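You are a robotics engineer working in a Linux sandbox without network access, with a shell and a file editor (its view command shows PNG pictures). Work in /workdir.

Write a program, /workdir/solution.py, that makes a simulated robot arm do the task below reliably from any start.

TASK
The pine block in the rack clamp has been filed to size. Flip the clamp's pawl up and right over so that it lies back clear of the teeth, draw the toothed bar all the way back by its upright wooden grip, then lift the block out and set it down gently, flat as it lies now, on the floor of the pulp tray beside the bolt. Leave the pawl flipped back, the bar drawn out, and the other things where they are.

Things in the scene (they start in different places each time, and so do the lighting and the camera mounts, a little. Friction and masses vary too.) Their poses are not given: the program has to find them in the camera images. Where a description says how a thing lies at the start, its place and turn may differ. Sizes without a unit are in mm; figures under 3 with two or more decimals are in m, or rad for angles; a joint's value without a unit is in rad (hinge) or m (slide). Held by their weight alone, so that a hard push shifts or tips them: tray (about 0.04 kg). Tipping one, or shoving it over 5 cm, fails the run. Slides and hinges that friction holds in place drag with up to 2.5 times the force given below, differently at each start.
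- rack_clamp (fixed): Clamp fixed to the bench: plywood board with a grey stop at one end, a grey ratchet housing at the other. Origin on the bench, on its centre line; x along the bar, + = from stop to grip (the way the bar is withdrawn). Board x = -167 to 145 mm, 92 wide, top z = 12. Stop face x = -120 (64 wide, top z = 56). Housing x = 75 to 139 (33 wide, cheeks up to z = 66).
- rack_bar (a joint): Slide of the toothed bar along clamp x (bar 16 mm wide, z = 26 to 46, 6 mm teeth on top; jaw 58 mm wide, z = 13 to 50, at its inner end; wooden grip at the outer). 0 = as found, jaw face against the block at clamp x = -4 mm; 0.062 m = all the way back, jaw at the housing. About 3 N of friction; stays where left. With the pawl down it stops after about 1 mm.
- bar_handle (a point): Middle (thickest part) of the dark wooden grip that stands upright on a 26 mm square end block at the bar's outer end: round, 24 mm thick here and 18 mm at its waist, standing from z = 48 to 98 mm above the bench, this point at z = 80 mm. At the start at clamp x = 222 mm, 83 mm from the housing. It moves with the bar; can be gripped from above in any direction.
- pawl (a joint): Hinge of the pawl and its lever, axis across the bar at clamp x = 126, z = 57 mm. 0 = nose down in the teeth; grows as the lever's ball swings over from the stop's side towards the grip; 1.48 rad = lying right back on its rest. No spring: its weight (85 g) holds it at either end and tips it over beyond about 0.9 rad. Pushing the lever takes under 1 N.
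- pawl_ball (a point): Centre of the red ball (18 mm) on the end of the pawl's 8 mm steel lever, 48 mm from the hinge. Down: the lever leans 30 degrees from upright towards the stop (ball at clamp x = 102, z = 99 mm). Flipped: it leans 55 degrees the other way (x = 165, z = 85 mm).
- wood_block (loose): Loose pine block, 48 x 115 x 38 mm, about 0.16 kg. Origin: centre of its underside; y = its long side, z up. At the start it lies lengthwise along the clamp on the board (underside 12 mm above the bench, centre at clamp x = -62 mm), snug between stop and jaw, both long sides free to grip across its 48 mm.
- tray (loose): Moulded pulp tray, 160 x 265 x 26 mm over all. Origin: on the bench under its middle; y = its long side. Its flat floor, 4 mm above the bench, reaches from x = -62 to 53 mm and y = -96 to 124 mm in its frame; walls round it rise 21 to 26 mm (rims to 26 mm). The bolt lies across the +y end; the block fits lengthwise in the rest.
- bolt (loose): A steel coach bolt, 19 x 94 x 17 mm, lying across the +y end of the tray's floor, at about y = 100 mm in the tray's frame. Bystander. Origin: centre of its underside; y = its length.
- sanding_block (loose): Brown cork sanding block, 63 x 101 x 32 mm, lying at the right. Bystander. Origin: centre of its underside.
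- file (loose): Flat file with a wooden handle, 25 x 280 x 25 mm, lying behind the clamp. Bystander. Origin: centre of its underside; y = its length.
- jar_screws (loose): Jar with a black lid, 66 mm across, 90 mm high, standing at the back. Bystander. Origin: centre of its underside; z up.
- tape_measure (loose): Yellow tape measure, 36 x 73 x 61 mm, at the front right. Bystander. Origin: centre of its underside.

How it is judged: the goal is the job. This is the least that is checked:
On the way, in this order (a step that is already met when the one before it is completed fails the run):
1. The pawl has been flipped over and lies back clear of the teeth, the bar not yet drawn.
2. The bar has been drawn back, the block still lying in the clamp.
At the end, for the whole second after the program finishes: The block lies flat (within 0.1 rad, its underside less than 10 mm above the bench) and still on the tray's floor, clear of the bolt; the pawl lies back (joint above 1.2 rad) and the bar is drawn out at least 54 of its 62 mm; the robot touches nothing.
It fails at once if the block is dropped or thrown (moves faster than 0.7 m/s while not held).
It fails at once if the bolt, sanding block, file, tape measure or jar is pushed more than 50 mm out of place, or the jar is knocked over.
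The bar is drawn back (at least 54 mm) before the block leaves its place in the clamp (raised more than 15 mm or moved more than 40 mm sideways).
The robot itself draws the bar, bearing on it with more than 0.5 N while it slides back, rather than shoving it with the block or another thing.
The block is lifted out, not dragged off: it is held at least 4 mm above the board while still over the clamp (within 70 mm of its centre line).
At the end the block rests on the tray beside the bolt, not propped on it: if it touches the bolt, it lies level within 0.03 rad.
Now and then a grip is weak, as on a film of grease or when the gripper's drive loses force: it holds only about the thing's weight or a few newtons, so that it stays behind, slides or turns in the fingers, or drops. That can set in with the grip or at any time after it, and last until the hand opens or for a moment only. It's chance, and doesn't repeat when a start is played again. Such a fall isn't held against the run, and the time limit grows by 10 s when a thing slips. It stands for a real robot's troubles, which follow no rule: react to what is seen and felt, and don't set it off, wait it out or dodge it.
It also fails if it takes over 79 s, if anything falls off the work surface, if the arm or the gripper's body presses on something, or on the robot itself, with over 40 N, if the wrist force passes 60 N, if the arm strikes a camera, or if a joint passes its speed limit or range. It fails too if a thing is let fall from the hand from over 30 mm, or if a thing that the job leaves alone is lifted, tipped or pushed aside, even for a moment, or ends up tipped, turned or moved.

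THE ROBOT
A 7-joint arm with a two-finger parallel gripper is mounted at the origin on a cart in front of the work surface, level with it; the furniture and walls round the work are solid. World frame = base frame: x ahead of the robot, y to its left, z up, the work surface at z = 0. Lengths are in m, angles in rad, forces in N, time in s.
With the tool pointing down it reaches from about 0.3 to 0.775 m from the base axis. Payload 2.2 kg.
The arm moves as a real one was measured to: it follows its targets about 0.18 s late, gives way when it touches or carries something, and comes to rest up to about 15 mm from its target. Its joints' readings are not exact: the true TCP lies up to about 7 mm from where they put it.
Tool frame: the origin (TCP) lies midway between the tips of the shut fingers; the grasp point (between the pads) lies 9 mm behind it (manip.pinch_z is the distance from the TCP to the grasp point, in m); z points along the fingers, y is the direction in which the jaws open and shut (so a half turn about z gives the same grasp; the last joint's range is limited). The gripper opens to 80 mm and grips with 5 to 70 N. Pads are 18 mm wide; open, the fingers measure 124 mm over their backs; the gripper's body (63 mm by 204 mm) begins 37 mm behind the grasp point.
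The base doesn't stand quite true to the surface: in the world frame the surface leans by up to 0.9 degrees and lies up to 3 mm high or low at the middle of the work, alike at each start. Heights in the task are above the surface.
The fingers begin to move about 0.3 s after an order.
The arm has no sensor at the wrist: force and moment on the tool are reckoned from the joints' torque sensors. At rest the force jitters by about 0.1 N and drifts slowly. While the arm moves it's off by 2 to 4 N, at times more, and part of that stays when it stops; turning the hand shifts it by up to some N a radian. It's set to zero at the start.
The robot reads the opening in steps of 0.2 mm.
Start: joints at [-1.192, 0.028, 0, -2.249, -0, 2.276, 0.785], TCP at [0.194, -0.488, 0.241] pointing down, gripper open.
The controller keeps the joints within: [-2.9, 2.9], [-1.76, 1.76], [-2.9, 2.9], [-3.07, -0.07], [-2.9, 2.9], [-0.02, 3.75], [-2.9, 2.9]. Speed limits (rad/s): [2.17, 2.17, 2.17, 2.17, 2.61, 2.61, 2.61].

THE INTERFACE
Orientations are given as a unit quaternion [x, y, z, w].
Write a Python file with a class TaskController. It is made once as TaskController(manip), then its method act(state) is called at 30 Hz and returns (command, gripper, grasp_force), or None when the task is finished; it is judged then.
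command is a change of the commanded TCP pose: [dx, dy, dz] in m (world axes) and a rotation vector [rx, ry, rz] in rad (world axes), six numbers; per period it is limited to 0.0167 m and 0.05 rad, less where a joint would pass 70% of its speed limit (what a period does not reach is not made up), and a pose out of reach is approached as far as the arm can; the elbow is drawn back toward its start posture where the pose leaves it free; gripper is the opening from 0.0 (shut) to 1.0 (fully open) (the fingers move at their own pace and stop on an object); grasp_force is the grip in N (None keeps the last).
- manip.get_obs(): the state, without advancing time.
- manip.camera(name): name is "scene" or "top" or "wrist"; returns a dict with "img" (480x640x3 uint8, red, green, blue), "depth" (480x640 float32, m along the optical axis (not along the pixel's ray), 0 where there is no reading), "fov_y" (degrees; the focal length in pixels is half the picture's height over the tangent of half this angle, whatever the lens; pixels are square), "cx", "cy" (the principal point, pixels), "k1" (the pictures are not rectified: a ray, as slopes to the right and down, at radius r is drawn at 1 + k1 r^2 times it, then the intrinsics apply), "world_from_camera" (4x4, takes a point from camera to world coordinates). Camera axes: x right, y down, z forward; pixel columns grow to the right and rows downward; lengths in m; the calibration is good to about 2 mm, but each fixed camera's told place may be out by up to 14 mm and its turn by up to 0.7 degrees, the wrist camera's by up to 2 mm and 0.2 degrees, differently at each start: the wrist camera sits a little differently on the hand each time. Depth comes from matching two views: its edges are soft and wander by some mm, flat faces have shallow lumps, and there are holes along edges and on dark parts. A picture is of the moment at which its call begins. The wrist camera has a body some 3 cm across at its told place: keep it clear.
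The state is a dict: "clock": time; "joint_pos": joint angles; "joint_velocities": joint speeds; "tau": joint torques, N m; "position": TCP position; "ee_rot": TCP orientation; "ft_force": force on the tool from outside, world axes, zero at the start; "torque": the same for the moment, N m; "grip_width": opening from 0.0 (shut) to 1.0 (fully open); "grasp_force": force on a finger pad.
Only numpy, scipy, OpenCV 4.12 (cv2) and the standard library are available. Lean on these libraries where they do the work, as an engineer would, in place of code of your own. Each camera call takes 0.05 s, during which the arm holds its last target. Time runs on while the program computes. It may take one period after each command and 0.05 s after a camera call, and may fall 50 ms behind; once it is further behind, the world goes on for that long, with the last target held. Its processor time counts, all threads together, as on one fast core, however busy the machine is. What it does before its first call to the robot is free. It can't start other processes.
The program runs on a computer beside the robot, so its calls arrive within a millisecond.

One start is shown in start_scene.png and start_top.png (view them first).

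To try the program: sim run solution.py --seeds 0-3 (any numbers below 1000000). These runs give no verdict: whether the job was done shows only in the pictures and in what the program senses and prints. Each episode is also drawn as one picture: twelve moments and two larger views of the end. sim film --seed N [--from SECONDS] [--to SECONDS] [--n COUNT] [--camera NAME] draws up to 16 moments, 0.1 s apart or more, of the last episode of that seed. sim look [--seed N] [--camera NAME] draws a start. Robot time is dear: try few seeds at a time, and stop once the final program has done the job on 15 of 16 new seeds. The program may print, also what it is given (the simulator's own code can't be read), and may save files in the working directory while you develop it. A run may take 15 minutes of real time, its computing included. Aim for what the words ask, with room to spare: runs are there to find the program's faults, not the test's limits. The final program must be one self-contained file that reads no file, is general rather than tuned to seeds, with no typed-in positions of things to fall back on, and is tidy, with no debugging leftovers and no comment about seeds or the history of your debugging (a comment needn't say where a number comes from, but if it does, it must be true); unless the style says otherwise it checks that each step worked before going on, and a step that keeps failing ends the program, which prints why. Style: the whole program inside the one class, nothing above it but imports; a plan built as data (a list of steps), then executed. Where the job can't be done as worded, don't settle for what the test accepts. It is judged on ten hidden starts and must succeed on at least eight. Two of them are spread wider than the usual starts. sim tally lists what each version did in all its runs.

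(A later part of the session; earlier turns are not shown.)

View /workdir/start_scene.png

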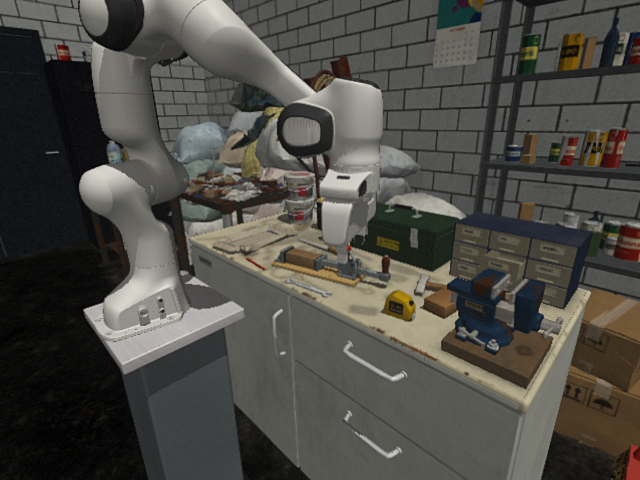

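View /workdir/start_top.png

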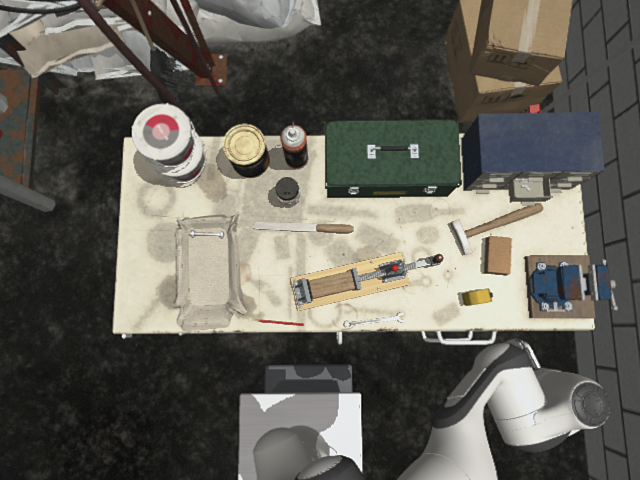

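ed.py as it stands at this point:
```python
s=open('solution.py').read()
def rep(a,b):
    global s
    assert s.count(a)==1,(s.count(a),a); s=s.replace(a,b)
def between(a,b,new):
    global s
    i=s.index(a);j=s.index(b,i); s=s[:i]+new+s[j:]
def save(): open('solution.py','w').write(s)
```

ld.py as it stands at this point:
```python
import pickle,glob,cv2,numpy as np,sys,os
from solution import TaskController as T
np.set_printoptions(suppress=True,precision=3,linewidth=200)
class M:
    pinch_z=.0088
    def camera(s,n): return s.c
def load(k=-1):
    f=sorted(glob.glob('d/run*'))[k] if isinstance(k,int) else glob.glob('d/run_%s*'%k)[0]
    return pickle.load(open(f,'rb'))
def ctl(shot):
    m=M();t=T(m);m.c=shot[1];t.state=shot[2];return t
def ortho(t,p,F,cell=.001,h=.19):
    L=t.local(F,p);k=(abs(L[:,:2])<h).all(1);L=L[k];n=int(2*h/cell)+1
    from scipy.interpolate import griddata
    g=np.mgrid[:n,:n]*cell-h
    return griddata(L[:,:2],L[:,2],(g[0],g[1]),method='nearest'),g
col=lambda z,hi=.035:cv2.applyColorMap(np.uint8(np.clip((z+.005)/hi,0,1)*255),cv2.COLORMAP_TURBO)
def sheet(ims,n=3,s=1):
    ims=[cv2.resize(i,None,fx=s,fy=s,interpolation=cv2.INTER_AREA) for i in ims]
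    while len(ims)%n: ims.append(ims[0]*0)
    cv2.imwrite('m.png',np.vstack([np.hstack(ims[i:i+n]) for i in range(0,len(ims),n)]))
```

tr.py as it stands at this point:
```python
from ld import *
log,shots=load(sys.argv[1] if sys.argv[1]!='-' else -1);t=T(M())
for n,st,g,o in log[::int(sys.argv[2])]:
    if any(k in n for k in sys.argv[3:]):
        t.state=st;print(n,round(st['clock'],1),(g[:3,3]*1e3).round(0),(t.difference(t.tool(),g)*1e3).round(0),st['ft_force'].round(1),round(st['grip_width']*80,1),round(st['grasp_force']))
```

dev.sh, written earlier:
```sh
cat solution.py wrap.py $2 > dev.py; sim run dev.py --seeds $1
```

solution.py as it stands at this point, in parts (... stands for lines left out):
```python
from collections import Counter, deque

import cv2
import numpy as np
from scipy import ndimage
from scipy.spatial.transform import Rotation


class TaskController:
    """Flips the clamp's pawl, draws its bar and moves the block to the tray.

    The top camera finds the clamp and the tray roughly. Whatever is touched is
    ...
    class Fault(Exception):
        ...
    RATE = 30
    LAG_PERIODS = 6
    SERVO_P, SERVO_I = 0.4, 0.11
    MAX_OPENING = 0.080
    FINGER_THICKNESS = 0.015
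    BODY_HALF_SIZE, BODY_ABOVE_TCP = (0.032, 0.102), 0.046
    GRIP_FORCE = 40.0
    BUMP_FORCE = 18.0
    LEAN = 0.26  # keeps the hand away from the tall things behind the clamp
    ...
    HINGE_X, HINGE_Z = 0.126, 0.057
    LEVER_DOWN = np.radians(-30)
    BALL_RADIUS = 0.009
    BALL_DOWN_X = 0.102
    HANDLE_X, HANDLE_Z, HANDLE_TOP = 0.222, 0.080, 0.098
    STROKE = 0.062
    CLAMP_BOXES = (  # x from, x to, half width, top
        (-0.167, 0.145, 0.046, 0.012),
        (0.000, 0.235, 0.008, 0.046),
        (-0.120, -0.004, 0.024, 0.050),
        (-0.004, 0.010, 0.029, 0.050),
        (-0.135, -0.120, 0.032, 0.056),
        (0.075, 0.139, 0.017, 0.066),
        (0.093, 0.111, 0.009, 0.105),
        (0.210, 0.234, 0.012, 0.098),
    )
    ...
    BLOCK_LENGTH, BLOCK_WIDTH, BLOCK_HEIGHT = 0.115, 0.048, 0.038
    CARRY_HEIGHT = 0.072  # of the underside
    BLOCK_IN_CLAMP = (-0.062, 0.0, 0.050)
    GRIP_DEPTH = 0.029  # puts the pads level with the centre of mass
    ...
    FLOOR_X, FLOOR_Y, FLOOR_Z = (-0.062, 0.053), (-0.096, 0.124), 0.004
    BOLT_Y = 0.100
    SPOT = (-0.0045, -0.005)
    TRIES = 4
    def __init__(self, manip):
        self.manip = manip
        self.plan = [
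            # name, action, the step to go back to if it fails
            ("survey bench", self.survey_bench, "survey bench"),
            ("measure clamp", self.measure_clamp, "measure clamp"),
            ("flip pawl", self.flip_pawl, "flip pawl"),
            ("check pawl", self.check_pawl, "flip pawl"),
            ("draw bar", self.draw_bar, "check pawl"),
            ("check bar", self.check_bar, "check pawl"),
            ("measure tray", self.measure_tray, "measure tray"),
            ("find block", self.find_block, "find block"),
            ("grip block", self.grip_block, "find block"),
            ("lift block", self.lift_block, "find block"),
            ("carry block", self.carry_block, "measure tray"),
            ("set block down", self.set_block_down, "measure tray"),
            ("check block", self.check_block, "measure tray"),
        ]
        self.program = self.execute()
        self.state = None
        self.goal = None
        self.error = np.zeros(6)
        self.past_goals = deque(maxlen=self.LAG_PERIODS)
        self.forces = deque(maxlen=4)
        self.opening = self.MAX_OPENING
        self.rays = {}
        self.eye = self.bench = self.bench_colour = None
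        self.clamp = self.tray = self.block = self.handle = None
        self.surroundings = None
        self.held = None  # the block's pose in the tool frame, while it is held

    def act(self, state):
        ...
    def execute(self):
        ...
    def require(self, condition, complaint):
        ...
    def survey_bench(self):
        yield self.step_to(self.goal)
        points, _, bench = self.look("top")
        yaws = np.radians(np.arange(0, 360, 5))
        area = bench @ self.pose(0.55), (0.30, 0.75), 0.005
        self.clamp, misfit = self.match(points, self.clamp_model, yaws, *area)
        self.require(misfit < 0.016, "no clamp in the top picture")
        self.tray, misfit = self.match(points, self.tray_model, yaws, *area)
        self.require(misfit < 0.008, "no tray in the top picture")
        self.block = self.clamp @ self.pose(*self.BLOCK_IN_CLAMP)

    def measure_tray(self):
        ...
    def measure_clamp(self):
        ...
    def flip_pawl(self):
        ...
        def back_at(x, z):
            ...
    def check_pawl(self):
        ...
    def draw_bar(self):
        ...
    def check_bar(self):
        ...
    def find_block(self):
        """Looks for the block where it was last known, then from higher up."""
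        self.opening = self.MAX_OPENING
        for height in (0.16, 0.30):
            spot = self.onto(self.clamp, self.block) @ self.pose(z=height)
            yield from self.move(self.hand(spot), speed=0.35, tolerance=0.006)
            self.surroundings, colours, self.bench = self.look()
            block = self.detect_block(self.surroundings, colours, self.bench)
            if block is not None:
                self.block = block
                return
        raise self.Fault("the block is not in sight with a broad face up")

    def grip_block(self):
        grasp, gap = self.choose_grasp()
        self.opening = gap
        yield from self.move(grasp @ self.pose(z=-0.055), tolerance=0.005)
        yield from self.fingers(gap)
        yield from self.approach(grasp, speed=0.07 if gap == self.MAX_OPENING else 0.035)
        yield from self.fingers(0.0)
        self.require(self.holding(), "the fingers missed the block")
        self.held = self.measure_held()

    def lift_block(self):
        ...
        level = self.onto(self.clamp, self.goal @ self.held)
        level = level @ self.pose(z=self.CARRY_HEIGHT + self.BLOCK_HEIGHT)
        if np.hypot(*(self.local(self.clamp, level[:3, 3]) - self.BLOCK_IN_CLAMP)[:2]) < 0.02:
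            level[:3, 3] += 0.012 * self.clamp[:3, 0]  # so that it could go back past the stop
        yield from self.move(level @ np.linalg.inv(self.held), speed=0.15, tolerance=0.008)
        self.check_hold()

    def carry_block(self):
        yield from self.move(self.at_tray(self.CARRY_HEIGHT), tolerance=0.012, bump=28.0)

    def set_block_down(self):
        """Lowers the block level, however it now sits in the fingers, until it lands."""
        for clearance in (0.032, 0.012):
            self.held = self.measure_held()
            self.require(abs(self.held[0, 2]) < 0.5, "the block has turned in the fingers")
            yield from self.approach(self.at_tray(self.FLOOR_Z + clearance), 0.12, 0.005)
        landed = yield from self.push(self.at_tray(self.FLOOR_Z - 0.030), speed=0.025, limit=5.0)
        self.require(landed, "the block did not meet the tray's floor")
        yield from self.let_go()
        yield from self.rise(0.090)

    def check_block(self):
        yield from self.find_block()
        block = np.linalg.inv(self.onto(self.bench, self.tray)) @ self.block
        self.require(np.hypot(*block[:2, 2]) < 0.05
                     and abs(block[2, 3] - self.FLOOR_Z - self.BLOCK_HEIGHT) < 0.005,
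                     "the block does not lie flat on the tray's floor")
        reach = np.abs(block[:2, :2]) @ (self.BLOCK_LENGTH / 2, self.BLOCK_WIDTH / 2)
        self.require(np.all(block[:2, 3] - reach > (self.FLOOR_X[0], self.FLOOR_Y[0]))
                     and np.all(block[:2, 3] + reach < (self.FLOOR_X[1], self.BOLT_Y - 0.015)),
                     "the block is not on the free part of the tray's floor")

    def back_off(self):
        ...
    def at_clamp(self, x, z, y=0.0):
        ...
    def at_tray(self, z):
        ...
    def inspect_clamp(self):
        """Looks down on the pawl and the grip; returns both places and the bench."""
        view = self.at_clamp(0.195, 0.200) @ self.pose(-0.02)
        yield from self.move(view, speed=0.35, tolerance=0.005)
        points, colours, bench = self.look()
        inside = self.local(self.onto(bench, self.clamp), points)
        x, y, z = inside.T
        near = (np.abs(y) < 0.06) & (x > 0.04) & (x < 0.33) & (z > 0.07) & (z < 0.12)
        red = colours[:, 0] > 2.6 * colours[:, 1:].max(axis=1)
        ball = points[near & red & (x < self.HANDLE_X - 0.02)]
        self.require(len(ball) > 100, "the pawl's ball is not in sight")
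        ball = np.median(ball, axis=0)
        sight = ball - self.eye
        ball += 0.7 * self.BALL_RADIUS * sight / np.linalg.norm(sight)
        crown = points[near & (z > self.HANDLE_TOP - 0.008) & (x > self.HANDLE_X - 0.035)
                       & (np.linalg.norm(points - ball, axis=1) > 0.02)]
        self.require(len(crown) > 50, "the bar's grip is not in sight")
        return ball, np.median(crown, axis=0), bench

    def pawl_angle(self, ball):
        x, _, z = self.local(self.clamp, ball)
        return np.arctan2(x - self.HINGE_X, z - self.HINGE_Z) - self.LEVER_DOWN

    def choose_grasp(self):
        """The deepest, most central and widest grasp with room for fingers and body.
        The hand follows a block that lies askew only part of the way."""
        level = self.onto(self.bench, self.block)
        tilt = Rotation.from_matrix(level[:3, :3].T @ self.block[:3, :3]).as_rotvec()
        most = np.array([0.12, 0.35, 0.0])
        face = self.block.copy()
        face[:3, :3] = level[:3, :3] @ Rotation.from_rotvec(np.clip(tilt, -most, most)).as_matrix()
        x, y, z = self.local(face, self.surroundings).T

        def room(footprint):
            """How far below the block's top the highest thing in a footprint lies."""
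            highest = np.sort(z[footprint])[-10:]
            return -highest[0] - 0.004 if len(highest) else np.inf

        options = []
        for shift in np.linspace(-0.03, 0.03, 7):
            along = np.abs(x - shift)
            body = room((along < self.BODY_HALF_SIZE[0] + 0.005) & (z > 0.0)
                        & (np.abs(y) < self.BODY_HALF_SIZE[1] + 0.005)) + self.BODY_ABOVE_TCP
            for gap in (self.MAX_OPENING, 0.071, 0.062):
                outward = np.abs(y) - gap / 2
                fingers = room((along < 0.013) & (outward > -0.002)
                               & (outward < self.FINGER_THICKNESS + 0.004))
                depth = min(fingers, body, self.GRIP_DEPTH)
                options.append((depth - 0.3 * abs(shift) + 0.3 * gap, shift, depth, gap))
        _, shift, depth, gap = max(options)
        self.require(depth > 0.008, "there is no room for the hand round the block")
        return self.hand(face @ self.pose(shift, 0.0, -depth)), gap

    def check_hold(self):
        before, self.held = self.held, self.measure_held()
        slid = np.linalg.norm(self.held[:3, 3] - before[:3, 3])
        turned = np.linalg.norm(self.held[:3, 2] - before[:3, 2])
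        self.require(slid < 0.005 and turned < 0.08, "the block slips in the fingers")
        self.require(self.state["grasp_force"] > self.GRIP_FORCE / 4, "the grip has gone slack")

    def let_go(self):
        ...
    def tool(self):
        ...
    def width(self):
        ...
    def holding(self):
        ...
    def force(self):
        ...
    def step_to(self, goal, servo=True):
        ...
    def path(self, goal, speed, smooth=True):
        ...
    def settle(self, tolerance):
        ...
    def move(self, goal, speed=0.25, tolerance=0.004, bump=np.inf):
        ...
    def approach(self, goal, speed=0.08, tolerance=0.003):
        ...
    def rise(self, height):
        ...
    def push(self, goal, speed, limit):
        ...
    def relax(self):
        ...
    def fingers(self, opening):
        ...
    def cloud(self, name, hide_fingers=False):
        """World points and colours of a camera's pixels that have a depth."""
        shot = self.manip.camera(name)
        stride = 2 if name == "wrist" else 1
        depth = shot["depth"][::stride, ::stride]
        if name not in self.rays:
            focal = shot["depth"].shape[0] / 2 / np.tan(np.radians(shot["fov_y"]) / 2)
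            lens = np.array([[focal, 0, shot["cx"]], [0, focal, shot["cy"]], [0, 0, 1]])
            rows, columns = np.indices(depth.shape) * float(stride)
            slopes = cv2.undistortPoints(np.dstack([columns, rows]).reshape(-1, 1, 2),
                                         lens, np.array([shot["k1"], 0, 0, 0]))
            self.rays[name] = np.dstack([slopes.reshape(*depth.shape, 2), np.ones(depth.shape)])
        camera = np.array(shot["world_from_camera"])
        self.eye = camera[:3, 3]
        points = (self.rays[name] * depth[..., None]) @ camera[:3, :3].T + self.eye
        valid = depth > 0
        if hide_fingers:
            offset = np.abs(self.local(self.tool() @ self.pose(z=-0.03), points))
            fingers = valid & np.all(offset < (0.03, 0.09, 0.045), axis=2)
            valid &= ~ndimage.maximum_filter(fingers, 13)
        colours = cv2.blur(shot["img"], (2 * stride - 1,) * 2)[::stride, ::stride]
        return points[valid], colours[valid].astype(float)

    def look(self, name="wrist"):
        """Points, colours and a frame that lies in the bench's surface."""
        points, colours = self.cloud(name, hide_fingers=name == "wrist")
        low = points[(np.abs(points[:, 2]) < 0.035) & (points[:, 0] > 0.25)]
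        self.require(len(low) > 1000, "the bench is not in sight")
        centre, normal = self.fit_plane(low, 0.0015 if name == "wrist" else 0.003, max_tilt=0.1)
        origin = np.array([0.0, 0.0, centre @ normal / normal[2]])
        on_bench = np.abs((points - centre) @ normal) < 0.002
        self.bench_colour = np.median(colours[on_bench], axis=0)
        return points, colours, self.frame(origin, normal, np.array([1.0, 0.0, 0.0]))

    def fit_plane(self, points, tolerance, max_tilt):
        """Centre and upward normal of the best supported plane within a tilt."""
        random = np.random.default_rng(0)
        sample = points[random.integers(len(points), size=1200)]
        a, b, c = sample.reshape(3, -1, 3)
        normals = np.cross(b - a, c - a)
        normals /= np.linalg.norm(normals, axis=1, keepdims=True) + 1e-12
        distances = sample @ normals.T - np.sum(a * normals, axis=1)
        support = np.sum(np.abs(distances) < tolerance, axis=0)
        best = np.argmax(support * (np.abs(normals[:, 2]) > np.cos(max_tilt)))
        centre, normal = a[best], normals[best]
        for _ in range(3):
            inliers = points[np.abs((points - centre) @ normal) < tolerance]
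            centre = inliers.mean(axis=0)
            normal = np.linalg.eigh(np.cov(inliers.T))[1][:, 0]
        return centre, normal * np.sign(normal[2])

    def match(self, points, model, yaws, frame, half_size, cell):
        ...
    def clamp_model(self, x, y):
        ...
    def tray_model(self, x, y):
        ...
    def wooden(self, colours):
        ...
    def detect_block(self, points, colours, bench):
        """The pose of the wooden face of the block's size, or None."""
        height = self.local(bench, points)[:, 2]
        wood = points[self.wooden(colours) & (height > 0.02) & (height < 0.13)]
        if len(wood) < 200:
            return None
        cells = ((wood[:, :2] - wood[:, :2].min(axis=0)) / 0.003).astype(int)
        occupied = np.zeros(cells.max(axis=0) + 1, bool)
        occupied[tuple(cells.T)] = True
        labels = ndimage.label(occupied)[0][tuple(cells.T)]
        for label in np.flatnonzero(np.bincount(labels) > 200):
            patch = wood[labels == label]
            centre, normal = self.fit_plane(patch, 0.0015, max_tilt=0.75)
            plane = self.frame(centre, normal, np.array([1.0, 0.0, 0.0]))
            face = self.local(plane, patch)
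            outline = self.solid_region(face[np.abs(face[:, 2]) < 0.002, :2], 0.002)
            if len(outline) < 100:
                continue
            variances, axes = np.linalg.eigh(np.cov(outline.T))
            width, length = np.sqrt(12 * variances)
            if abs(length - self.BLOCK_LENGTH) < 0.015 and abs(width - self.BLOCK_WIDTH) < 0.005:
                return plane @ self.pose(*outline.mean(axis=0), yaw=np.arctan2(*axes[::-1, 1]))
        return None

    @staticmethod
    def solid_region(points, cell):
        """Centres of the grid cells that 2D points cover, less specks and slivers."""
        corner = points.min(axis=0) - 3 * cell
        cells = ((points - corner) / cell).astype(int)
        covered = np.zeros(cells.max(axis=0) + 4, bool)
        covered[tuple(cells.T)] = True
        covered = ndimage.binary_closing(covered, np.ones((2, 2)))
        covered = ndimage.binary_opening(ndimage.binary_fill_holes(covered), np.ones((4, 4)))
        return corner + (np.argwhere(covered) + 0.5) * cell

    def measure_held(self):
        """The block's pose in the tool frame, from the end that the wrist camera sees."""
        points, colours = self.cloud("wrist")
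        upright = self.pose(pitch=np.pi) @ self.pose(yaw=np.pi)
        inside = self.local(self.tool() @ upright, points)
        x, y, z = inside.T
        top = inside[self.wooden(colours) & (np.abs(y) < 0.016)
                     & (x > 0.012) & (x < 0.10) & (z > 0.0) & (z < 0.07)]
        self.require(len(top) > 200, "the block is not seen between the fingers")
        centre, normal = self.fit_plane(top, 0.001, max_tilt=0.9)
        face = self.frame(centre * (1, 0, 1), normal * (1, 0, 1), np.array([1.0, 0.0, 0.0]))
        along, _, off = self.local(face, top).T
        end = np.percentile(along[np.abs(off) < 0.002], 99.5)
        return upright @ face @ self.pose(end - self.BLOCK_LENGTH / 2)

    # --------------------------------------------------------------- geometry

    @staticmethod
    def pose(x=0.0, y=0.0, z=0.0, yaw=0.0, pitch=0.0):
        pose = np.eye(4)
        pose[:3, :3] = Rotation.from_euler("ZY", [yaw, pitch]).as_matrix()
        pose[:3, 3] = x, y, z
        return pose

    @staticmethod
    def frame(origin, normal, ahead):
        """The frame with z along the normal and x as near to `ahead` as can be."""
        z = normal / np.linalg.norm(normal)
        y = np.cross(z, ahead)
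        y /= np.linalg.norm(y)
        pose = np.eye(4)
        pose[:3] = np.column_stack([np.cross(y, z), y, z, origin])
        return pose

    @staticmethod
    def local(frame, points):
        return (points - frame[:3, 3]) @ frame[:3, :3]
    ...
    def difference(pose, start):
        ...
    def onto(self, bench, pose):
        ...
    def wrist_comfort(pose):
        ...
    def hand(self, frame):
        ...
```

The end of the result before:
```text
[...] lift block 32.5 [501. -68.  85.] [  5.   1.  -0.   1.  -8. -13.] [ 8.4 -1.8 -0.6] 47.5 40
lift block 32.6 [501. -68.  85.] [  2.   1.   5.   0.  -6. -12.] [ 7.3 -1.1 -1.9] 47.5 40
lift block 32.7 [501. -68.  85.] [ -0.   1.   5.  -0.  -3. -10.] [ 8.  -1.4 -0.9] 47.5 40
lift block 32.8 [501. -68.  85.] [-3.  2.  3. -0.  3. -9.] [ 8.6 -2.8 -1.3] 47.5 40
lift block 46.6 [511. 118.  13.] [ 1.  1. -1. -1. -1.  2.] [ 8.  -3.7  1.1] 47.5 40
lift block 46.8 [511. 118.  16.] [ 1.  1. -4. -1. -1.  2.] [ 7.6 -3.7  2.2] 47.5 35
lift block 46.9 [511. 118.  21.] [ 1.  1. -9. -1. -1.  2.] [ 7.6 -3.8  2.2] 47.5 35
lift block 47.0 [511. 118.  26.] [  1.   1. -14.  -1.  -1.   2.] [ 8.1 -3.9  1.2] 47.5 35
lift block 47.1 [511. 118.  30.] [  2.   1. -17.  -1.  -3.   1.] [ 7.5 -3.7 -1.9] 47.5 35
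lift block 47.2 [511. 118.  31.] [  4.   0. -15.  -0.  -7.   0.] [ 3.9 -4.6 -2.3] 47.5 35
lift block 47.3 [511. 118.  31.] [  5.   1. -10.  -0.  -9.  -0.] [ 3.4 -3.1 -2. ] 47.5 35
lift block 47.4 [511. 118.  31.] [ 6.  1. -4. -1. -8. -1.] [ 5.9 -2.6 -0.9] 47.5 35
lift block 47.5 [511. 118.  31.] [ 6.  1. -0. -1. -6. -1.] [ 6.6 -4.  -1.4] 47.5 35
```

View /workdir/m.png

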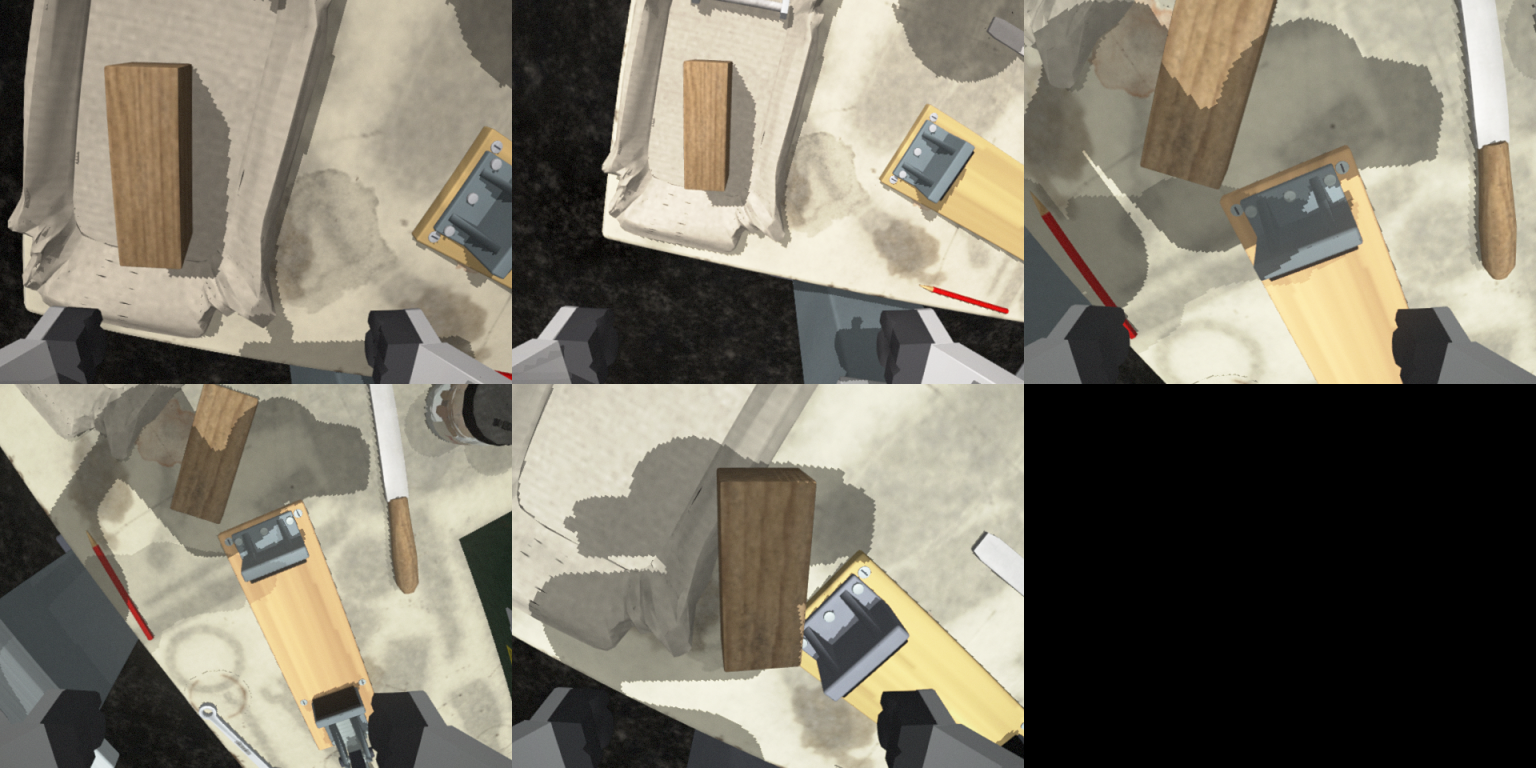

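```bash
cd /workdir; python3 - <<'E'
from ed import *
between("    def carry_block","        landed = ",'''    def carry_block(self):
        """Crosses the stop and the tray's wall end on, so that a block that fell
        would be unlikely to roll over, and turns it only above the tray."""
        over = self.goal.copy()
        over[:3, 3] += ((self.at_tray(self.CARRY_HEIGHT) - self.goal) @ self.held)[:3, 3]
        yield from self.move(over, speed=0.22, tolerance=None, bump=28.0)
        self.update_hold()
        yield from self.move(self.at_tray(0.044), tolerance=0.008, bump=28.0)

    def set_block_down(self):
        """Lowers the block level, however it now sits in the fingers, until it lands."""
        self.update_hold()
        yield from self.approach(self.at_tray(self.FLOOR_Z + 0.012), tolerance=0.005)
''')
rep('''    def check_hold(self):
        before, self.held = self.held, self.measure_held()
''','''    def update_hold(self):
        self.held = self.measure_held()
        self.require(abs(self.held[0, 2]) < 0.5, "the block hangs too far askew in the fingers")

    def check_hold(self):
        before = self.held
        self.update_hold()
''')
rep('''"the fingers missed the block")
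        self.held = self.measure_held()''','''"the fingers missed the block")
        self.update_hold()''')
rep("""        for height in (0.16, 0.30):
            spot = self.onto(self.clamp, self.block) @ self.pose(z=height)
            yield from self.move(self.hand(spot), speed=0.35, tolerance=0.006)
""","""        above = self.hand(self.onto(self.clamp, self.block))
        for ahead, height in ((0.0, 0.16), (0.06, 0.30)):
            yield from self.move(above @ self.pose(ahead, z=-height), speed=0.35, tolerance=0.006)
""")
rep("misfit < 0.008","misfit < 0.009")
between("        crown = points[","    def pawl_angle",'''        crown = points[near & (np.abs(z - self.HANDLE_TOP) < 0.008) & (x > self.HINGE_X + 0.035)
                       & (np.linalg.norm(points - ball, axis=1) > 0.02)]
        self.require(len(crown) > 50, "the bar's grip is not in sight")
        densest = max(KDTree(crown).query_ball_point(crown, 0.014), key=len)
        return ball, crown[densest].mean(axis=0), bench

''')
rep("from scipy.spatial.transform","from scipy.spatial import KDTree\nfrom scipy.spatial.transform")
rep("""        centre, normal = self.fit_plane(low, 0.0015 if name == "wrist" else 0.003, max_tilt=0.1)
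""","""        tolerance = 0.0015 if name == "wrist" else 0.003
        centre, normal = self.fit_plane(low, tolerance, max_tilt=0.1, lowest=True)
""")
between("    def fit_plane","        for _ in range(3)",'''    @staticmethod
    def fit_plane(points, tolerance, max_tilt, lowest=False):
        """Centre and upward normal of the best supported plane within a tilt.
        With `lowest`, points beneath a plane count against it."""
        sample = points[np.random.default_rng(0).integers(len(points), size=1200)]
        a, b, c = sample.reshape(3, -1, 3)
        normals = np.cross(b - a, c - a)
        normals *= np.sign(normals[:, 2:]) / (np.linalg.norm(normals, axis=1)[:, None] + 1e-12)
        distances = sample @ normals.T - np.sum(a * normals, axis=1)
        support = np.sum(np.abs(distances) < tolerance, axis=0)
        if lowest:
            support -= 2 * np.sum(distances < -1.5 * tolerance, axis=0)
        best = np.argmax(np.where(normals[:, 2] > np.cos(max_tilt), support, -np.inf))
        centre, normal = a[best], normals[best]
''')
rep("- self.BLOCK_HEIGHT) < 0.005","- self.BLOCK_HEIGHT) < 0.006")
save()
E
python3 - <<'E'
from ld import *
for k in('006','009','012','013','015'):
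  log,shots=load(k)
  for sh in shots:
    if sh[0] in('measure tray','check block','find block','survey bench'):
        t=ctl(sh);p,c,b=t.look('top' if 'surv' in sh[0] else 'wrist');B=None if 'surv' in sh[0] else t.detect_block(p,c,b)
        print(k,sh[0],b[:2,2],(t.onto(b,t.pose(.5,.39))[2,3]*1e3).round(1),None if B is None else (t.local(b,B[:3,3])[2]*1e3).round(1))
E
bash dev.sh 11,13,14,15 inj.py
```

```text
006 survey bench [-0.001  0.009] -9.8 None
006 measure tray [-0.029  0.017] -2.4 None
006 find block [-0.021  0.021] -3.2 49.9
006 check block [-0.027  0.015] -1.3 41.9
009 survey bench [-0.005  0.013] 1.0 None
009 measure tray [-0.029  0.019] -0.9 None
009 find block [-0.025  0.02 ] -1.2 50.1
009 measure tray [-0.028  0.02 ] -0.5 42.0
009 measure tray [-0.028  0.019] -0.4 42.0
009 measure tray [-0.028  0.019] -0.4 41.9
009 measure tray [-0.028  0.019] -0.5 41.9
012 survey bench [-0.013  0.006] -8.7 None
012 measure tray [-0.03   0.016] 1.9 None
012 find block [-0.021  0.02 ] 1.2 49.7
012 measure tray [-0.029  0.017] 2.6 57.7
012 find block [-0.025  0.001] 5.3 56.5
012 check block [-0.029 -0.004] 5.2 39.1
013 survey bench [0.002 0.003] -3.2 None
013 measure tray [-0.03   0.016] -1.4 None
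013 find block [-0.02   0.021] -3.0 49.9
013 measure tray [-0.029  0.017] -1.0 41.9
013 find block [-0.025  0.013] -0.0 41.9
013 check block [-0.027  0.013] -0.1 41.9
015 survey bench [0.001 0.013] -6.4 None
015 measure tray [-0.029  0.004] 2.2 None
015 find block [-0.025  0.022] -2.6 49.9
015 measure tray [-0.028  0.02 ] -0.1 None
015 find block [-0.028  0.   ] 2.7 None
015 find block [-0.029  0.019] 0.6 None
015 find block [-0.027  0.001] 2.7 None
015 find block [-0.028  0.019] 0.7 None
015 find block [-0.027  0.001] 2.7 None
015 find block [-0.029  0.018] 0.8 None
015 find block [-0.027  0.   ] 2.7 None
015 find block [-0.029  0.018] 0.8 None
seed 11: ran (67.08 s, 0.95 s of it while the program computed)
  peaks (forces smoothed over 0.04 s; joint_speed as a share of its limit): {'wrist_N': 18.49, 'joint_speed': 0.67}
  printed:
    drop ordered 0.2 37.0083
    37.4 s: 'carry block' failed: the block has slipped out of the fingers
    46.1 s: 'find block' failed: the block is not in sight with a broad face up
    49.9 s: 'find block' failed: the block is not in sight with a broad face up
    53.7 s: 'find block' failed: the block is not in sight with a broad face up
    59.8 s: 'grip block' failed: the block hangs too far askew in the fingers
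    65.3 s: 'find block' failed: the block is not in sight with a broad face up
    Giving up: 'find block' failed 4 times.
    [0.0 survey bench] match [452.5  52.5  -1.8] yaw -105.0 n [0.001 0.013] misfit 9.1
     match [477.5 407.5  -6.6] yaw -90.0 n [0.001 0.013] misfit 5.6
     [0.0 measure clamp] ball [101.8  14.6 103.2] a=0.04 handle [221.3  18.7 101.2]
     [3.3 flip pawl] [11.3 check pawl] ball [164.4   0.   84.9] a=1.47 handle [220.6   0.5  95.2]
     [12.9 draw bar] [21.9 check bar] ball [165.7  -0.3  84.7] a=1.49 handle [282.   -0.4  95.1]
     [24.0 measure tray] match [503.5 403.7   2.3] yaw -90.0 n [-0.029  0.003] misfit 5.7
     [27.8 find block] block [-63.9   8.5  52.6] yaw 179.8 n [ 0.007 -0.011]
     [30.2 grip block] held [ -0.2  -0.  -29.4] -0.008 F40
     [34.1 lift block] held [ -0.3  -0.  -29.5] -0.007 F40
     held [ -0.3  -0.  -29.4] -0.008 F40
     [36.3 carry block] [38.9 measure tray] match [502.3 402.5   2.2] yaw -88.5 n [-0.027  0.006] misfit 5.3
     [41.4 find block] block None
     block None
     [46.6 find block] block None
     block None
     [50.4 find block] block None
     block None
     [54.2 find block] block [-174.4   -5.1   76.3] yaw 178.5 n [-0.796 -0.007]
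     [55.8 grip block] held [-24.1  -0.  -31.6] 0.558 F40
     [62.0 find block] block None
     block None
    
    d/run_019_1749.pkl
seed 13: ran (57.11 s, 1.06 s of it while the program computed)
  peaks (forces smoothed over 0.04 s; joint_speed as a share of its limit): {'wrist_N': 19.52, 'joint_speed': 0.66}
  printed:
    drop ordered 0.36 33.9417
    34.4 s: 'carry block' failed: the block has slipped out of the fingers
    55.7 s: done.
    [0.0 survey bench] match [ 497.4 -107.4    8.5] yaw -95.0 n [-0.017  0.01 ] misfit 9.0
     match [542.4 287.6   5.2] yaw -85.0 n [-0.017  0.01 ] misfit 5.4
     [0.0 measure clamp] ball [116.9 -11.   97.1] a=0.30 handle [235.3 -13.2  96.3]
     [3.8 flip pawl] [10.0 check pawl] ball [164.9  -1.   84.8] a=1.47 handle [220.6  -0.6  95.6]
     [10.9 draw bar] [17.9 check bar] ball [164.6  -0.8  84.9] a=1.47 handle [280.7  -1.6  95.2]
     [20.0 measure tray] match [542.5 273.7   1.9] yaw -82.0 n [-0.031  0.022] misfit 4.9
     [24.0 find block] block [-66.7   9.2  54. ] yaw 179.6 n [ 0.008 -0.009]
     [26.7 grip block] held [  1.5   0.  -29.7] -0.003 F40
     [30.6 lift block] held [  1.6   0.  -29.7] -0.003 F40
     held [  1.6   0.  -29.7] -0.003 F40
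     [32.9 carry block] [36.0 measure tray] match [541.4 272.3   2.2] yaw -82.0 n [-0.03   0.023] misfit 4.8
     [38.6 find block] block [-241.9   -0.6   45.2] yaw -178.7 n [ 0.013 -0.01 ]
     [41.4 grip block] held [  1.    0.  -29.8] -0.004 F40
     [45.1 lift block] held [  0.9   0.  -29.8] -0.005 F40
     held [  0.9   0.  -29.8] -0.005 F40
     [47.5 carry block] held [  0.9   0.  -29.8] -0.003 F40
     [51.0 set block down] held [  0.9   0.  -29.7] -0.005 F40
     [54.6 check block] block [-1.3 -1.9 42.8] yaw -90.1 n [0.004 0.001]
    
    d/run_016_1753.pkl
seed 14: ran (61.5 s, 1.02 s of it while the program computed)
  peaks (forces smoothed over 0.04 s; joint_speed as a share of its limit): {'wrist_N': 18.57, 'joint_speed': 0.57}
  printed:
    drop ordered 0.55 36.0833
    36.5 s: 'carry block' failed: the block has slipped out of the fingers
    60.1 s: done.
    [0.0 survey bench] match [452.5  52.5   1.4] yaw -80.0 n [-0.002  0.015] misfit 6.3
     match [482.5 337.5  -2.7] yaw -95.0 n [-0.002  0.015] misfit 5.8
     [0.0 measure clamp] ball [120.8  -2.1 101.7] a=0.41 handle [238.6   0.1 100.2]
     [4.3 flip pawl] [11.0 check pawl] ball [164.7  -0.6  84.2] a=1.48 handle [220.3  -0.9  95.1]
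     [12.9 draw bar] [20.2 check bar] ball [164.8  -0.8  84.3] a=1.48 handle [280.7  -1.4  94.9]
     [22.2 measure tray] match [492.4 322.9   2. ] yaw -99.5 n [-0.03   0.017] misfit 4.9
     [25.8 find block] block [-65.9   5.9  52.6] yaw 179.0 n [ 0.003 -0.007]
     [29.1 grip block] held [  1.1   0.  -29.4] -0.008 F40
     [32.8 lift block] held [  0.7   0.  -29.3] -0.009 F40
     held [  0.8   0.  -29.4] -0.008 F40
     [35.0 carry block] [38.1 measure tray] match [493.4 321.4   2.3] yaw -99.5 n [-0.029  0.018] misfit 7.6
     [41.4 find block] block [ 25.  -13.7  54.3] yaw -155.7 n [-0.219  0.007]
     [44.9 grip block] held [  1.5   0.  -29.7] -0.012 F40
     [48.9 lift block] held [  1.5   0.  -29.7] -0.012 F40
     held [  3.1   0.  -25.5] 0.003 F40
     [51.0 carry block] held [  3.    0.  -25.4] 0.003 F40
     [55.5 set block down] held [  3.    0.  -25.5] 0.004 F40
     [59.0 check block] block [-2.6 -1.5 42.2] yaw -90.1 n [0.004 0.002]
    
    d/run_017_1751.pkl
seed 15: ran (59.34 s, 1.02 s of it while the program computed)
  peaks (forces smoothed over 0.04 s; joint_speed as a share of its limit): {'wrist_N': 12.73, 'joint_speed': 0.65}
  printed:
    drop ordered 0.45 36.8417
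    37.3 s: 'carry block' failed: the block has slipped out of the fingers
    58.0 s: done.
    [0.0 survey bench] match [487.5  32.5   7.1] yaw -100.0 n [-0.004  0.007] misfit 9.7
     match [487.5 402.5   4.5] yaw -85.0 n [-0.004  0.007] misfit 5.9
     [0.0 measure clamp] ball [109.9   4.5  98.6] a=0.15 handle [228.1  -0.4  96.3]
     [4.2 flip pawl] [12.1 check pawl] ball [163.9  -0.2  85.1] a=1.46 handle [219.8   0.1  95.5]
     [13.4 draw bar] [21.2 check bar] ball [164.6  -0.3  85. ] a=1.47 handle [280.6  -0.7  95.3]
     [23.3 measure tray] match [499.7 392.3   3.6] yaw -82.0 n [-0.024  0.001] misfit 5.5
     [27.1 find block] block [-62.8  -1.1  51.6] yaw 179.3 n [ 0.001 -0.008]
     [29.6 grip block] held [  1.5   0.  -29.6] -0.006 F40
     [33.3 lift block] held [  1.2   0.  -29.6] -0.006 F40
     held [  1.2   0.  -29.6] -0.005 F40
     [35.7 carry block] [38.9 measure tray] match [500.8 393.6   1.2] yaw -82.0 n [-0.026  0.017] misfit 5.3
     [41.2 find block] block [-240.8  -59.4   56.5] yaw 177.4 n [0.243 0.07 ]
     [44.0 grip block] held [ -3.2  -0.  -29.2] 0.011 F40
     [47.4 lift block] held [ -3.3  -0.  -29.2] 0.011 F40
     held [ -3.2  -0.  -29.2] 0.011 F40
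     [50.1 carry block] held [ -3.2  -0.  -29.2] 0.011 F40
     [53.3 set block down] held [ -3.3  -0.  -29.1] 0.011 F40
     [57.0 check block] block [-4.6 -2.7 42.5] yaw -89.1 n [0.005 0.001]
    
    d/run_018_1750.pkl
seed 11 drawn, picture: /workdir/pics/film_20_11.png
seed 13 drawn, picture: /workdir/pics/film_20_13.png
seed 14 drawn, picture: /workdir/pics/film_20_14.png
seed 15 drawn, picture: /workdir/pics/film_20_15.png
4 run
```

```bash
cd /workdir; python3 - <<'E'
from ld import *
log,shots=load('019')
S=[s for s in shots if s[0] in('find block','grip block')]
sheet([s[1]['img'][...,::-1].copy() for s in [S[2],S[3],S[8],S[9],S[10],S[11]]],3,.8)
for sh in S[2:]:
    if sh[0]!='find block':continue
    t=ctl(sh);o=t.solid_region;f=t.fit_plane
    def sr(p,c):
        r=o(p,c)
        if len(r)>100:print('   size',np.sqrt(12*np.linalg.eigvalsh(np.cov(r.T))))
        return r
    a=t.look()
    def fp(*a,**k):
        r=f(*a,**k);print(len(a[0]),r,end='');return r
    t.solid_region=sr;t.fit_plane=fp;t.detect_block(*a);print()
E
python3 tr.py 017 3 lift | tail -22
```

View /workdir/m.png

```text
8393 (array([0.493, 0.207, 0.093]), array([0.174, 0.718, 0.674]))   size [0.039 0.048]

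2613 (array([0.491, 0.178, 0.111]), array([-0.158, -0.526,  0.836]))   size [0.033 0.045]

8413 (array([0.493, 0.209, 0.091]), array([0.232, 0.692, 0.683]))   size [0.03  0.057]

2640 (array([0.491, 0.177, 0.111]), array([-0.156, -0.544,  0.825]))   size [0.034 0.043]

8470 (array([0.494, 0.205, 0.095]), array([0.033, 0.726, 0.687]))   size [0.028 0.061]

2608 (array([0.49 , 0.177, 0.11 ]), array([-0.146, -0.541,  0.828]))   size [0.034 0.044]

8454 (array([0.491, 0.2  , 0.105]), array([0.164, 0.794, 0.586]))   size [0.047 0.111]

7968 (array([0.496, 0.202, 0.099]), array([0.174, 0.711, 0.681]))   size [0.045 0.049]

2553 (array([0.504, 0.214, 0.076]), array([0.162, 0.652, 0.741]))   size [0.023 0.045]

lift block 34.8 [448.  88.  83.] [ -1.   2.   5.   4.  -3. -18.] [ 3.4  1.1 -2. ] 47.5 40
lift block 34.9 [448.  88.  83.] [ -4.   1.   3.   3.   2. -15.] [ 0.8  2.3 -2.2] 47.5 40
lift block 49.0 [474. 293.  30.] [ 2.  1. -3. -6. -6.  4.] [ 1.9  1.7 -0.9] 47.5 40
lift block 49.1 [474. 293.  34.] [ 2.  1. -7. -6. -6.  4.] [ 2.   1.6 -0.9] 47.5 40
lift block 49.2 [474. 293.  40.] [  2.   1. -13.  -6.  -6.   4.] [ 2.   1.8 -1.3] 47.5 40
lift block 49.3 [474. 293.  44.] [  2.   1. -17.  -6.  -6.   4.] [ 2.1  1.7 -3.8] 47.5 40
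lift block 49.4 [474. 293.  46.] [  3.   1. -16.  -3.  -9.   4.] [-0.4  1.1 -5.6] 47.5 40
lift block 49.5 [474. 293.  46.] [  4.   1. -11.  -1. -12.   3.] [-0.3  2.5 -4.2] 47.5 40
lift block 49.6 [474. 293.  46.] [  3.   1.  -5.  -2. -13.   0.] [ 1.   1.1 -1.8] 47.5 40
lift block 49.7 [474. 293.  46.] [  3.   0.  -1.  -2. -11.  -3.] [ 1.6  0.1 -4.5] 47.5 40
lift block 49.8 [474. 293.  46.] [  1.  -0.   2.  -2. -10.  -6.] [ 1.3  1.1 -4.3] 47.5 40
lift block 49.9 [474. 293.  47.] [ 0. -1.  1. -6. -7. -8.] [ 2.1  1.1 -4.6] 47.5 40
lift block 50.0 [474. 295.  53.] [ -1.  -3.  -6. -46.   2. -12.] [ 1.6  1.8 -5. ] 47.5 40
lift block 50.1 [474. 297.  64.] [  -1.   -5.  -17. -110.   15.  -19.] [ 0.4  0.4 -4.2] 47.5 40
lift block 50.2 [474. 299.  73.] [  -1.   -2.  -23. -140.   23.  -21.] [-0.   0.5 -4.6] 47.5 40
lift block 50.3 [474. 300.  77.] [  -1.    2.  -20. -109.   21.  -20.] [-0.7  2.2 -5.4] 47.5 40
lift block 50.4 [474. 300.  77.] [  1.   4. -10. -58.  16. -19.] [ 0.   1.4 -3.6] 47.5 40
lift block 50.5 [474. 300.  77.] [  1.   2.  -3. -32.  11. -16.] [-1.1  0.6 -2. ] 47.5 40
lift block 50.6 [474. 300.  77.] [  1.  -1.   2. -20.   7. -12.] [-0.2  0.7 -4.6] 47.5 40
lift block 50.7 [474. 300.  77.] [ -1.  -1.   2. -13.   5.  -7.] [ 0.1 -0.3 -5.3] 47.5 40
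lift block 50.8 [474. 300.  77.] [-3.  0.  1. -8.  4. -3.] [ 0.8  1.6 -3.5] 47.5 40
lift block 50.9 [474. 300.  77.] [-4.  1. -0. -4.  4. -0.] [-0.2  1.9 -5. ] 47.5 40
```

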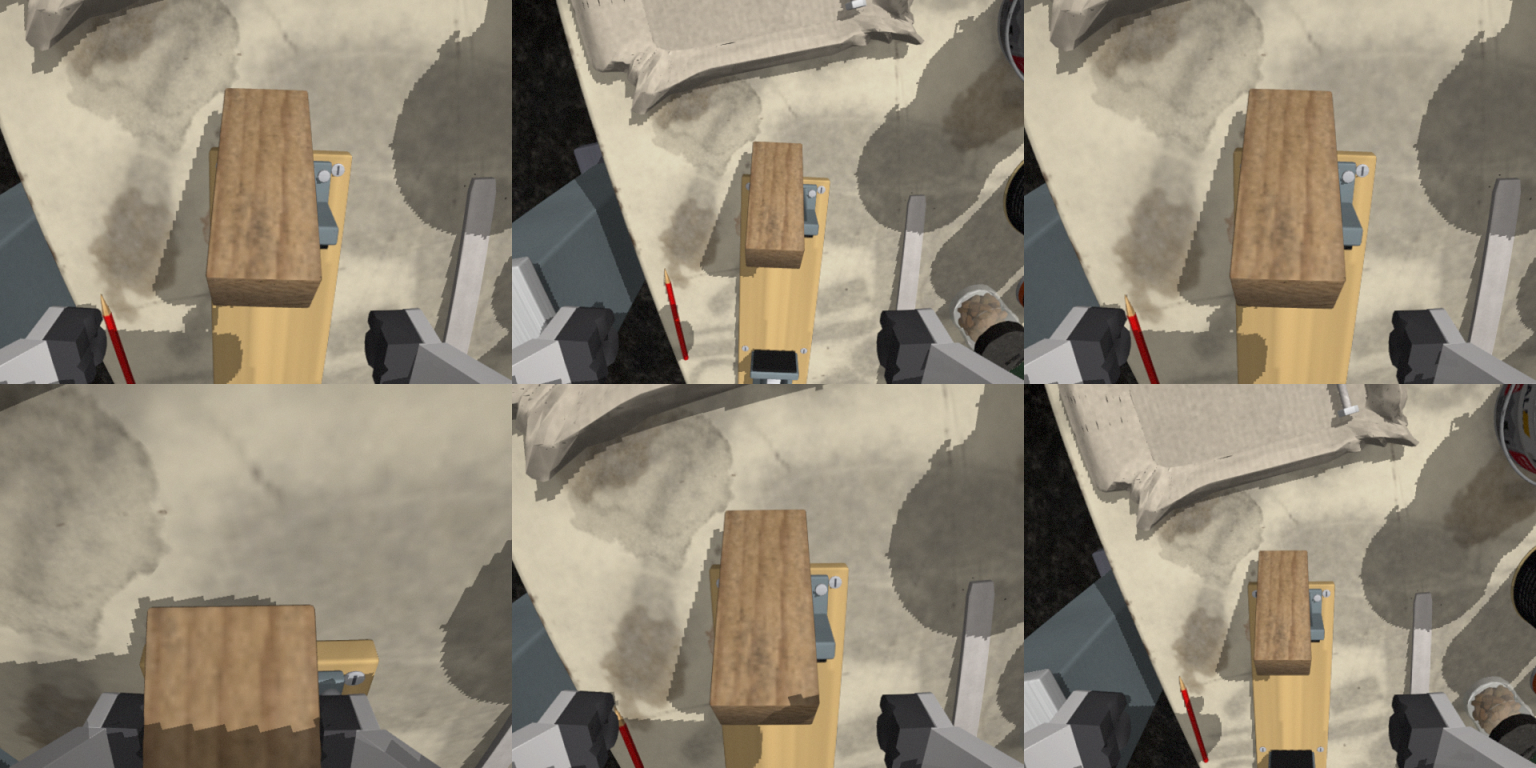

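```bash
cd /workdir; python3 - <<'E'
from ed import *
rep("max_tilt=0.75","max_tilt=1.1")
rep("(height < 0.13)]","(height < 0.14)]")
rep("[0.12, 0.35, 0.0]","[0.12, 0.45, 0.0]")
rep("""        self.held = self.measure_held()
        self.require(abs(self.held[0, 2]) < 0.5,""","""        \"\"\"Levelling the block tilts the hand, and the camera's side has less room.\"\"\"
        self.held = self.measure_held()
        self.require(-0.42 < self.held[0, 2] < 0.6,""")
rep('depth = shot["depth"][::stride, ::stride]','depth = cv2.medianBlur(shot["depth"], 2 * stride + 1)[::stride, ::stride]')
rep('tolerance = 0.0015 if name','tolerance = 0.0008 if name')
save()
E
python3 - <<'E'
from ld import *
import time
for k in('003','006','009','012','013','015','018','019'):
  log,shots=load(k)
  for sh in shots[:14]:
    if sh[0] in('measure tray','check block','find block','survey bench'):
        t0=time.time();t=ctl(sh);p,c,b=t.look('top' if 'surv' in sh[0] else 'wrist');B=None if 'surv' in sh[0] else t.detect_block(p,c,b)
        print(k,sh[0],b[:2,2],(t.onto(b,t.pose(.5,.39))[2,3]*1e3).round(1),None if B is None else (t.local(b,B[:3,3])[2]*1e3).round(1),round(time.time()-t0,2))
E
```

```text
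003 survey bench [-0.002  0.004] -3.6 None 0.06
003 measure tray [-0.027  0.02 ] -1.4 None 0.02
003 find block [-0.019  0.027] -5.8 49.9 0.03
003 find block [-0.018  0.032] -7.6 49.8 0.02
003 check block [-0.018  0.027] -5.9 None 0.02
003 check block [-0.018  0.031] -7.6 None 0.02
003 find block [-0.018  0.027] -6.0 None 0.02
006 survey bench [-0.001  0.011] -9.9 None 0.05
006 measure tray [-0.029  0.017] -2.4 None 0.02
006 find block [-0.021  0.021] -3.2 49.9 0.03
006 check block [-0.027  0.014] -1.3 41.8 0.02
009 survey bench [-0.003  0.013] 1.7 None 0.05
009 measure tray [-0.029  0.019] -0.9 None 0.02
009 find block [-0.025  0.02 ] -1.1 50.0 0.03
009 measure tray [-0.028  0.02 ] -0.5 41.9 0.02
009 measure tray [-0.028  0.019] -0.4 41.9 0.02
009 measure tray [-0.028  0.02 ] -0.5 41.9 0.02
009 measure tray [-0.028  0.02 ] -0.5 41.9 0.02
012 survey bench [-0.011  0.006] -8.0 None 0.05
012 measure tray [-0.03   0.016] 1.9 None 0.02
012 find block [-0.021  0.02 ] 1.2 49.7 0.03
012 measure tray [-0.029  0.018] 2.5 57.7 0.02
012 find block [-0.025  0.014] 2.8 57.6 0.02
013 survey bench [-0.003  0.002] -2.2 None 0.04
013 measure tray [-0.03   0.016] -1.5 None 0.02
013 find block [-0.02   0.021] -3.0 49.9 0.03
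013 measure tray [-0.029  0.017] -1.0 41.9 0.02
013 find block [-0.025  0.013] -0.1 41.9 0.02
015 survey bench [0.001 0.013] -5.7 None 0.04
015 measure tray [-0.029  0.018] -0.2 None 0.02
015 find block [-0.025  0.022] -2.6 49.9 0.03
015 measure tray [-0.028  0.02 ] -0.2 None 0.02
015 find block [-0.026  0.016] 0.5 None 0.02
015 find block [-0.029  0.019] 0.6 None 0.02
015 find block [-0.026  0.016] 0.5 None 0.02
015 find block [-0.029  0.019] 0.6 None 0.02
018 survey bench [-0.001  0.007] 5.5 None 0.04
018 measure tray [-0.027  0.016] 0.9 None 0.02
018 find block [-0.021  0.025] -2.6 49.9 0.03
018 measure tray [-0.026  0.017] 1.2 51.9 0.02
018 find block [-0.023  0.019] 0.9 52.0 0.02
019 survey bench [0.001 0.013] -5.7 None 0.04
019 measure tray [-0.03   0.018] -0.3 None 0.02
019 find block [-0.025  0.022] -2.6 49.9 0.03
019 measure tray [-0.029  0.02 ] -0.2 66.2 0.02
019 find block [-0.026  0.018] -1.0 69.6 0.03
019 find block [-0.029  0.021] -0.8 69.2 0.02
019 find block [-0.027  0.019] -1.0 69.1 0.03
019 find block [-0.029  0.021] -0.7 69.8 0.02
```

```bash
cd /workdir; sed -i 's/s.frac=\[.*$/s.frac=.2/' inj.py
cat > inj2.py <<'E'
_C=TaskController
class TaskController(_C):
    # development only: cuts the first pull short and reports a slip at the top of the first lift
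    nh=0;npush=0
    def check_hold(s):
        s.nh+=1; super().check_hold(); s.require(s.nh!=2,'INJECTED slip')
    def push(s,goal,speed,limit):
        s.npush+=1
        if s.npush==1: goal=goal.copy(); goal[:3,3]=(goal[:3,3]+s.goal[:3,3])/2
        return (yield from super().push(goal,speed,limit))
E
bash dev.sh 11 inj.py; bash dev.sh 16 inj2.py
```

```text
seed 11: ran (63.55 s, 0.93 s of it while the program computed)
  peaks (forces smoothed over 0.04 s; joint_speed as a share of its limit): {'wrist_N': 18.46, 'joint_speed': 0.67}
  printed:
    drop ordered 0.2 36.8917
    37.3 s: 'carry block' failed: the block has slipped out of the fingers
    62.2 s: done.
    [0.0 survey bench] match [452.5  52.5  -1.1] yaw -105.0 n [0.001 0.013] misfit 9.0
     match [477.5 407.5  -5.9] yaw -90.0 n [0.001 0.013] misfit 5.3
     [0.0 measure clamp] ball [101.9  14.5 102.7] a=0.04 handle [221.1  18.7 100.5]
     [3.3 flip pawl] [11.3 check pawl] ball [164.5   0.   84.6] a=1.47 handle [220.6   0.1  95.1]
     [12.8 draw bar] [21.9 check bar] ball [165.7  -0.3  84.5] a=1.49 handle [282.1   0.1  95. ]
     [24.0 measure tray] match [503.6 406.3  -0.5] yaw -90.0 n [-0.03   0.018] misfit 5.4
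     [27.8 find block] block [-63.2   8.5  52.6] yaw 179.3 n [ 0.008 -0.011]
     [30.3 grip block] held [  0.5   0.  -29.5] -0.005 F40
     [34.0 lift block] held [  0.1   0.  -29.5] -0.006 F40
     held [  0.1   0.  -29.5] -0.006 F40
     [36.2 carry block] [38.8 measure tray] match [502.3 405.1  -0.4] yaw -90.0 n [-0.029  0.02 ] misfit 4.8
     [41.3 find block] block [-175.8   -6.2   73.2] yaw 179.4 n [-0.794 -0.003]
     [44.2 grip block] held [ -8.8  -0.  -29. ] 0.459 F40
     [48.2 lift block] held [ -8.7  -0.  -28.9] 0.459 F40
     held [ -8.8  -0.  -29. ] 0.459 F40
     [51.1 carry block] held [ -8.8  -0.  -29. ] 0.460 F40
     [55.6 set block down] held [ -8.8  -0.  -28.9] 0.459 F40
     [60.4 check block] block [-1.   1.7 42.7] yaw -90.2 n [-0.     0.002]
    
    d/run_020_1891.pkl
seed 11 drawn, picture: /workdir/pics/film_21_11.png
1 run
seed 16: ran (62.37 s, 0.8 s of it while the program computed)
  peaks (forces smoothed over 0.04 s; joint_speed as a share of its limit): {'wrist_N': 15.09, 'joint_speed': 0.68}
  printed:
    19.0 s: 'check bar' failed: the bar is out by only 48 mm
    40.3 s: 'lift block' failed: INJECTED slip
    61.0 s: done.
    [0.0 survey bench] match [ 507.5 -167.4   10.5] yaw -95.0 n [-0.003  0.022] misfit 8.9
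     match [452.5 267.5   0.9] yaw 95.0 n [-0.003  0.022] misfit 6.5
     [0.0 measure clamp] ball [96.6  8.  94.5] a=-0.14 handle [215.7   9.7  92.7]
     [3.7 flip pawl] [10.0 check pawl] ball [164.7  -0.   85. ] a=1.47 handle [221.4   0.5  95.6]
     [11.1 draw bar] [17.5 check bar] ball [164.7  -0.2  85.1] a=1.47 handle [270.1  -0.2  95.3]
     [20.1 check pawl] ball [164.8  -0.2  85.3] a=1.46 handle [270.1  -0.1  95.3]
     [20.6 draw bar] [26.2 check bar] ball [164.8   0.   85.4] a=1.46 handle [280.9   0.3  95.3]
     [27.9 measure tray] match [456.5 264.1   2.6] yaw -83.5 n [-0.027  0.02 ] misfit 5.1
     [31.9 find block] block [-63.5   0.5  54.4] yaw -180.0 n [ 0.004 -0.01 ]
     [34.6 grip block] held [  2.4   0.  -29.3] -0.001 F40
     [38.1 lift block] held [  2.3   0.  -29.3] -0.002 F40
     held [  2.3   0.  -29.3] -0.002 F40
     [44.7 find block] block [-55.2  -7.3  54.2] yaw -179.4 n [ 0.004 -0.011]
     [45.5 grip block] held [  2.6   0.  -29.2] -0.004 F40
     [49.0 lift block] held [  2.6   0.  -29.2] -0.004 F40
     held [  2.6   0.  -29.2] -0.003 F40
     [51.2 carry block] held [  2.6   0.  -29.2] -0.003 F40
     [56.4 set block down] held [  2.6   0.  -29.2] -0.003 F40
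     [60.0 check block] block [-3.5 -2.8 42.4] yaw -90.2 n [0.004 0.001]
    
    d/run_021_1912.pkl
seed 16 drawn, picture: /workdir/pics/film_22_16.png
1 run
```

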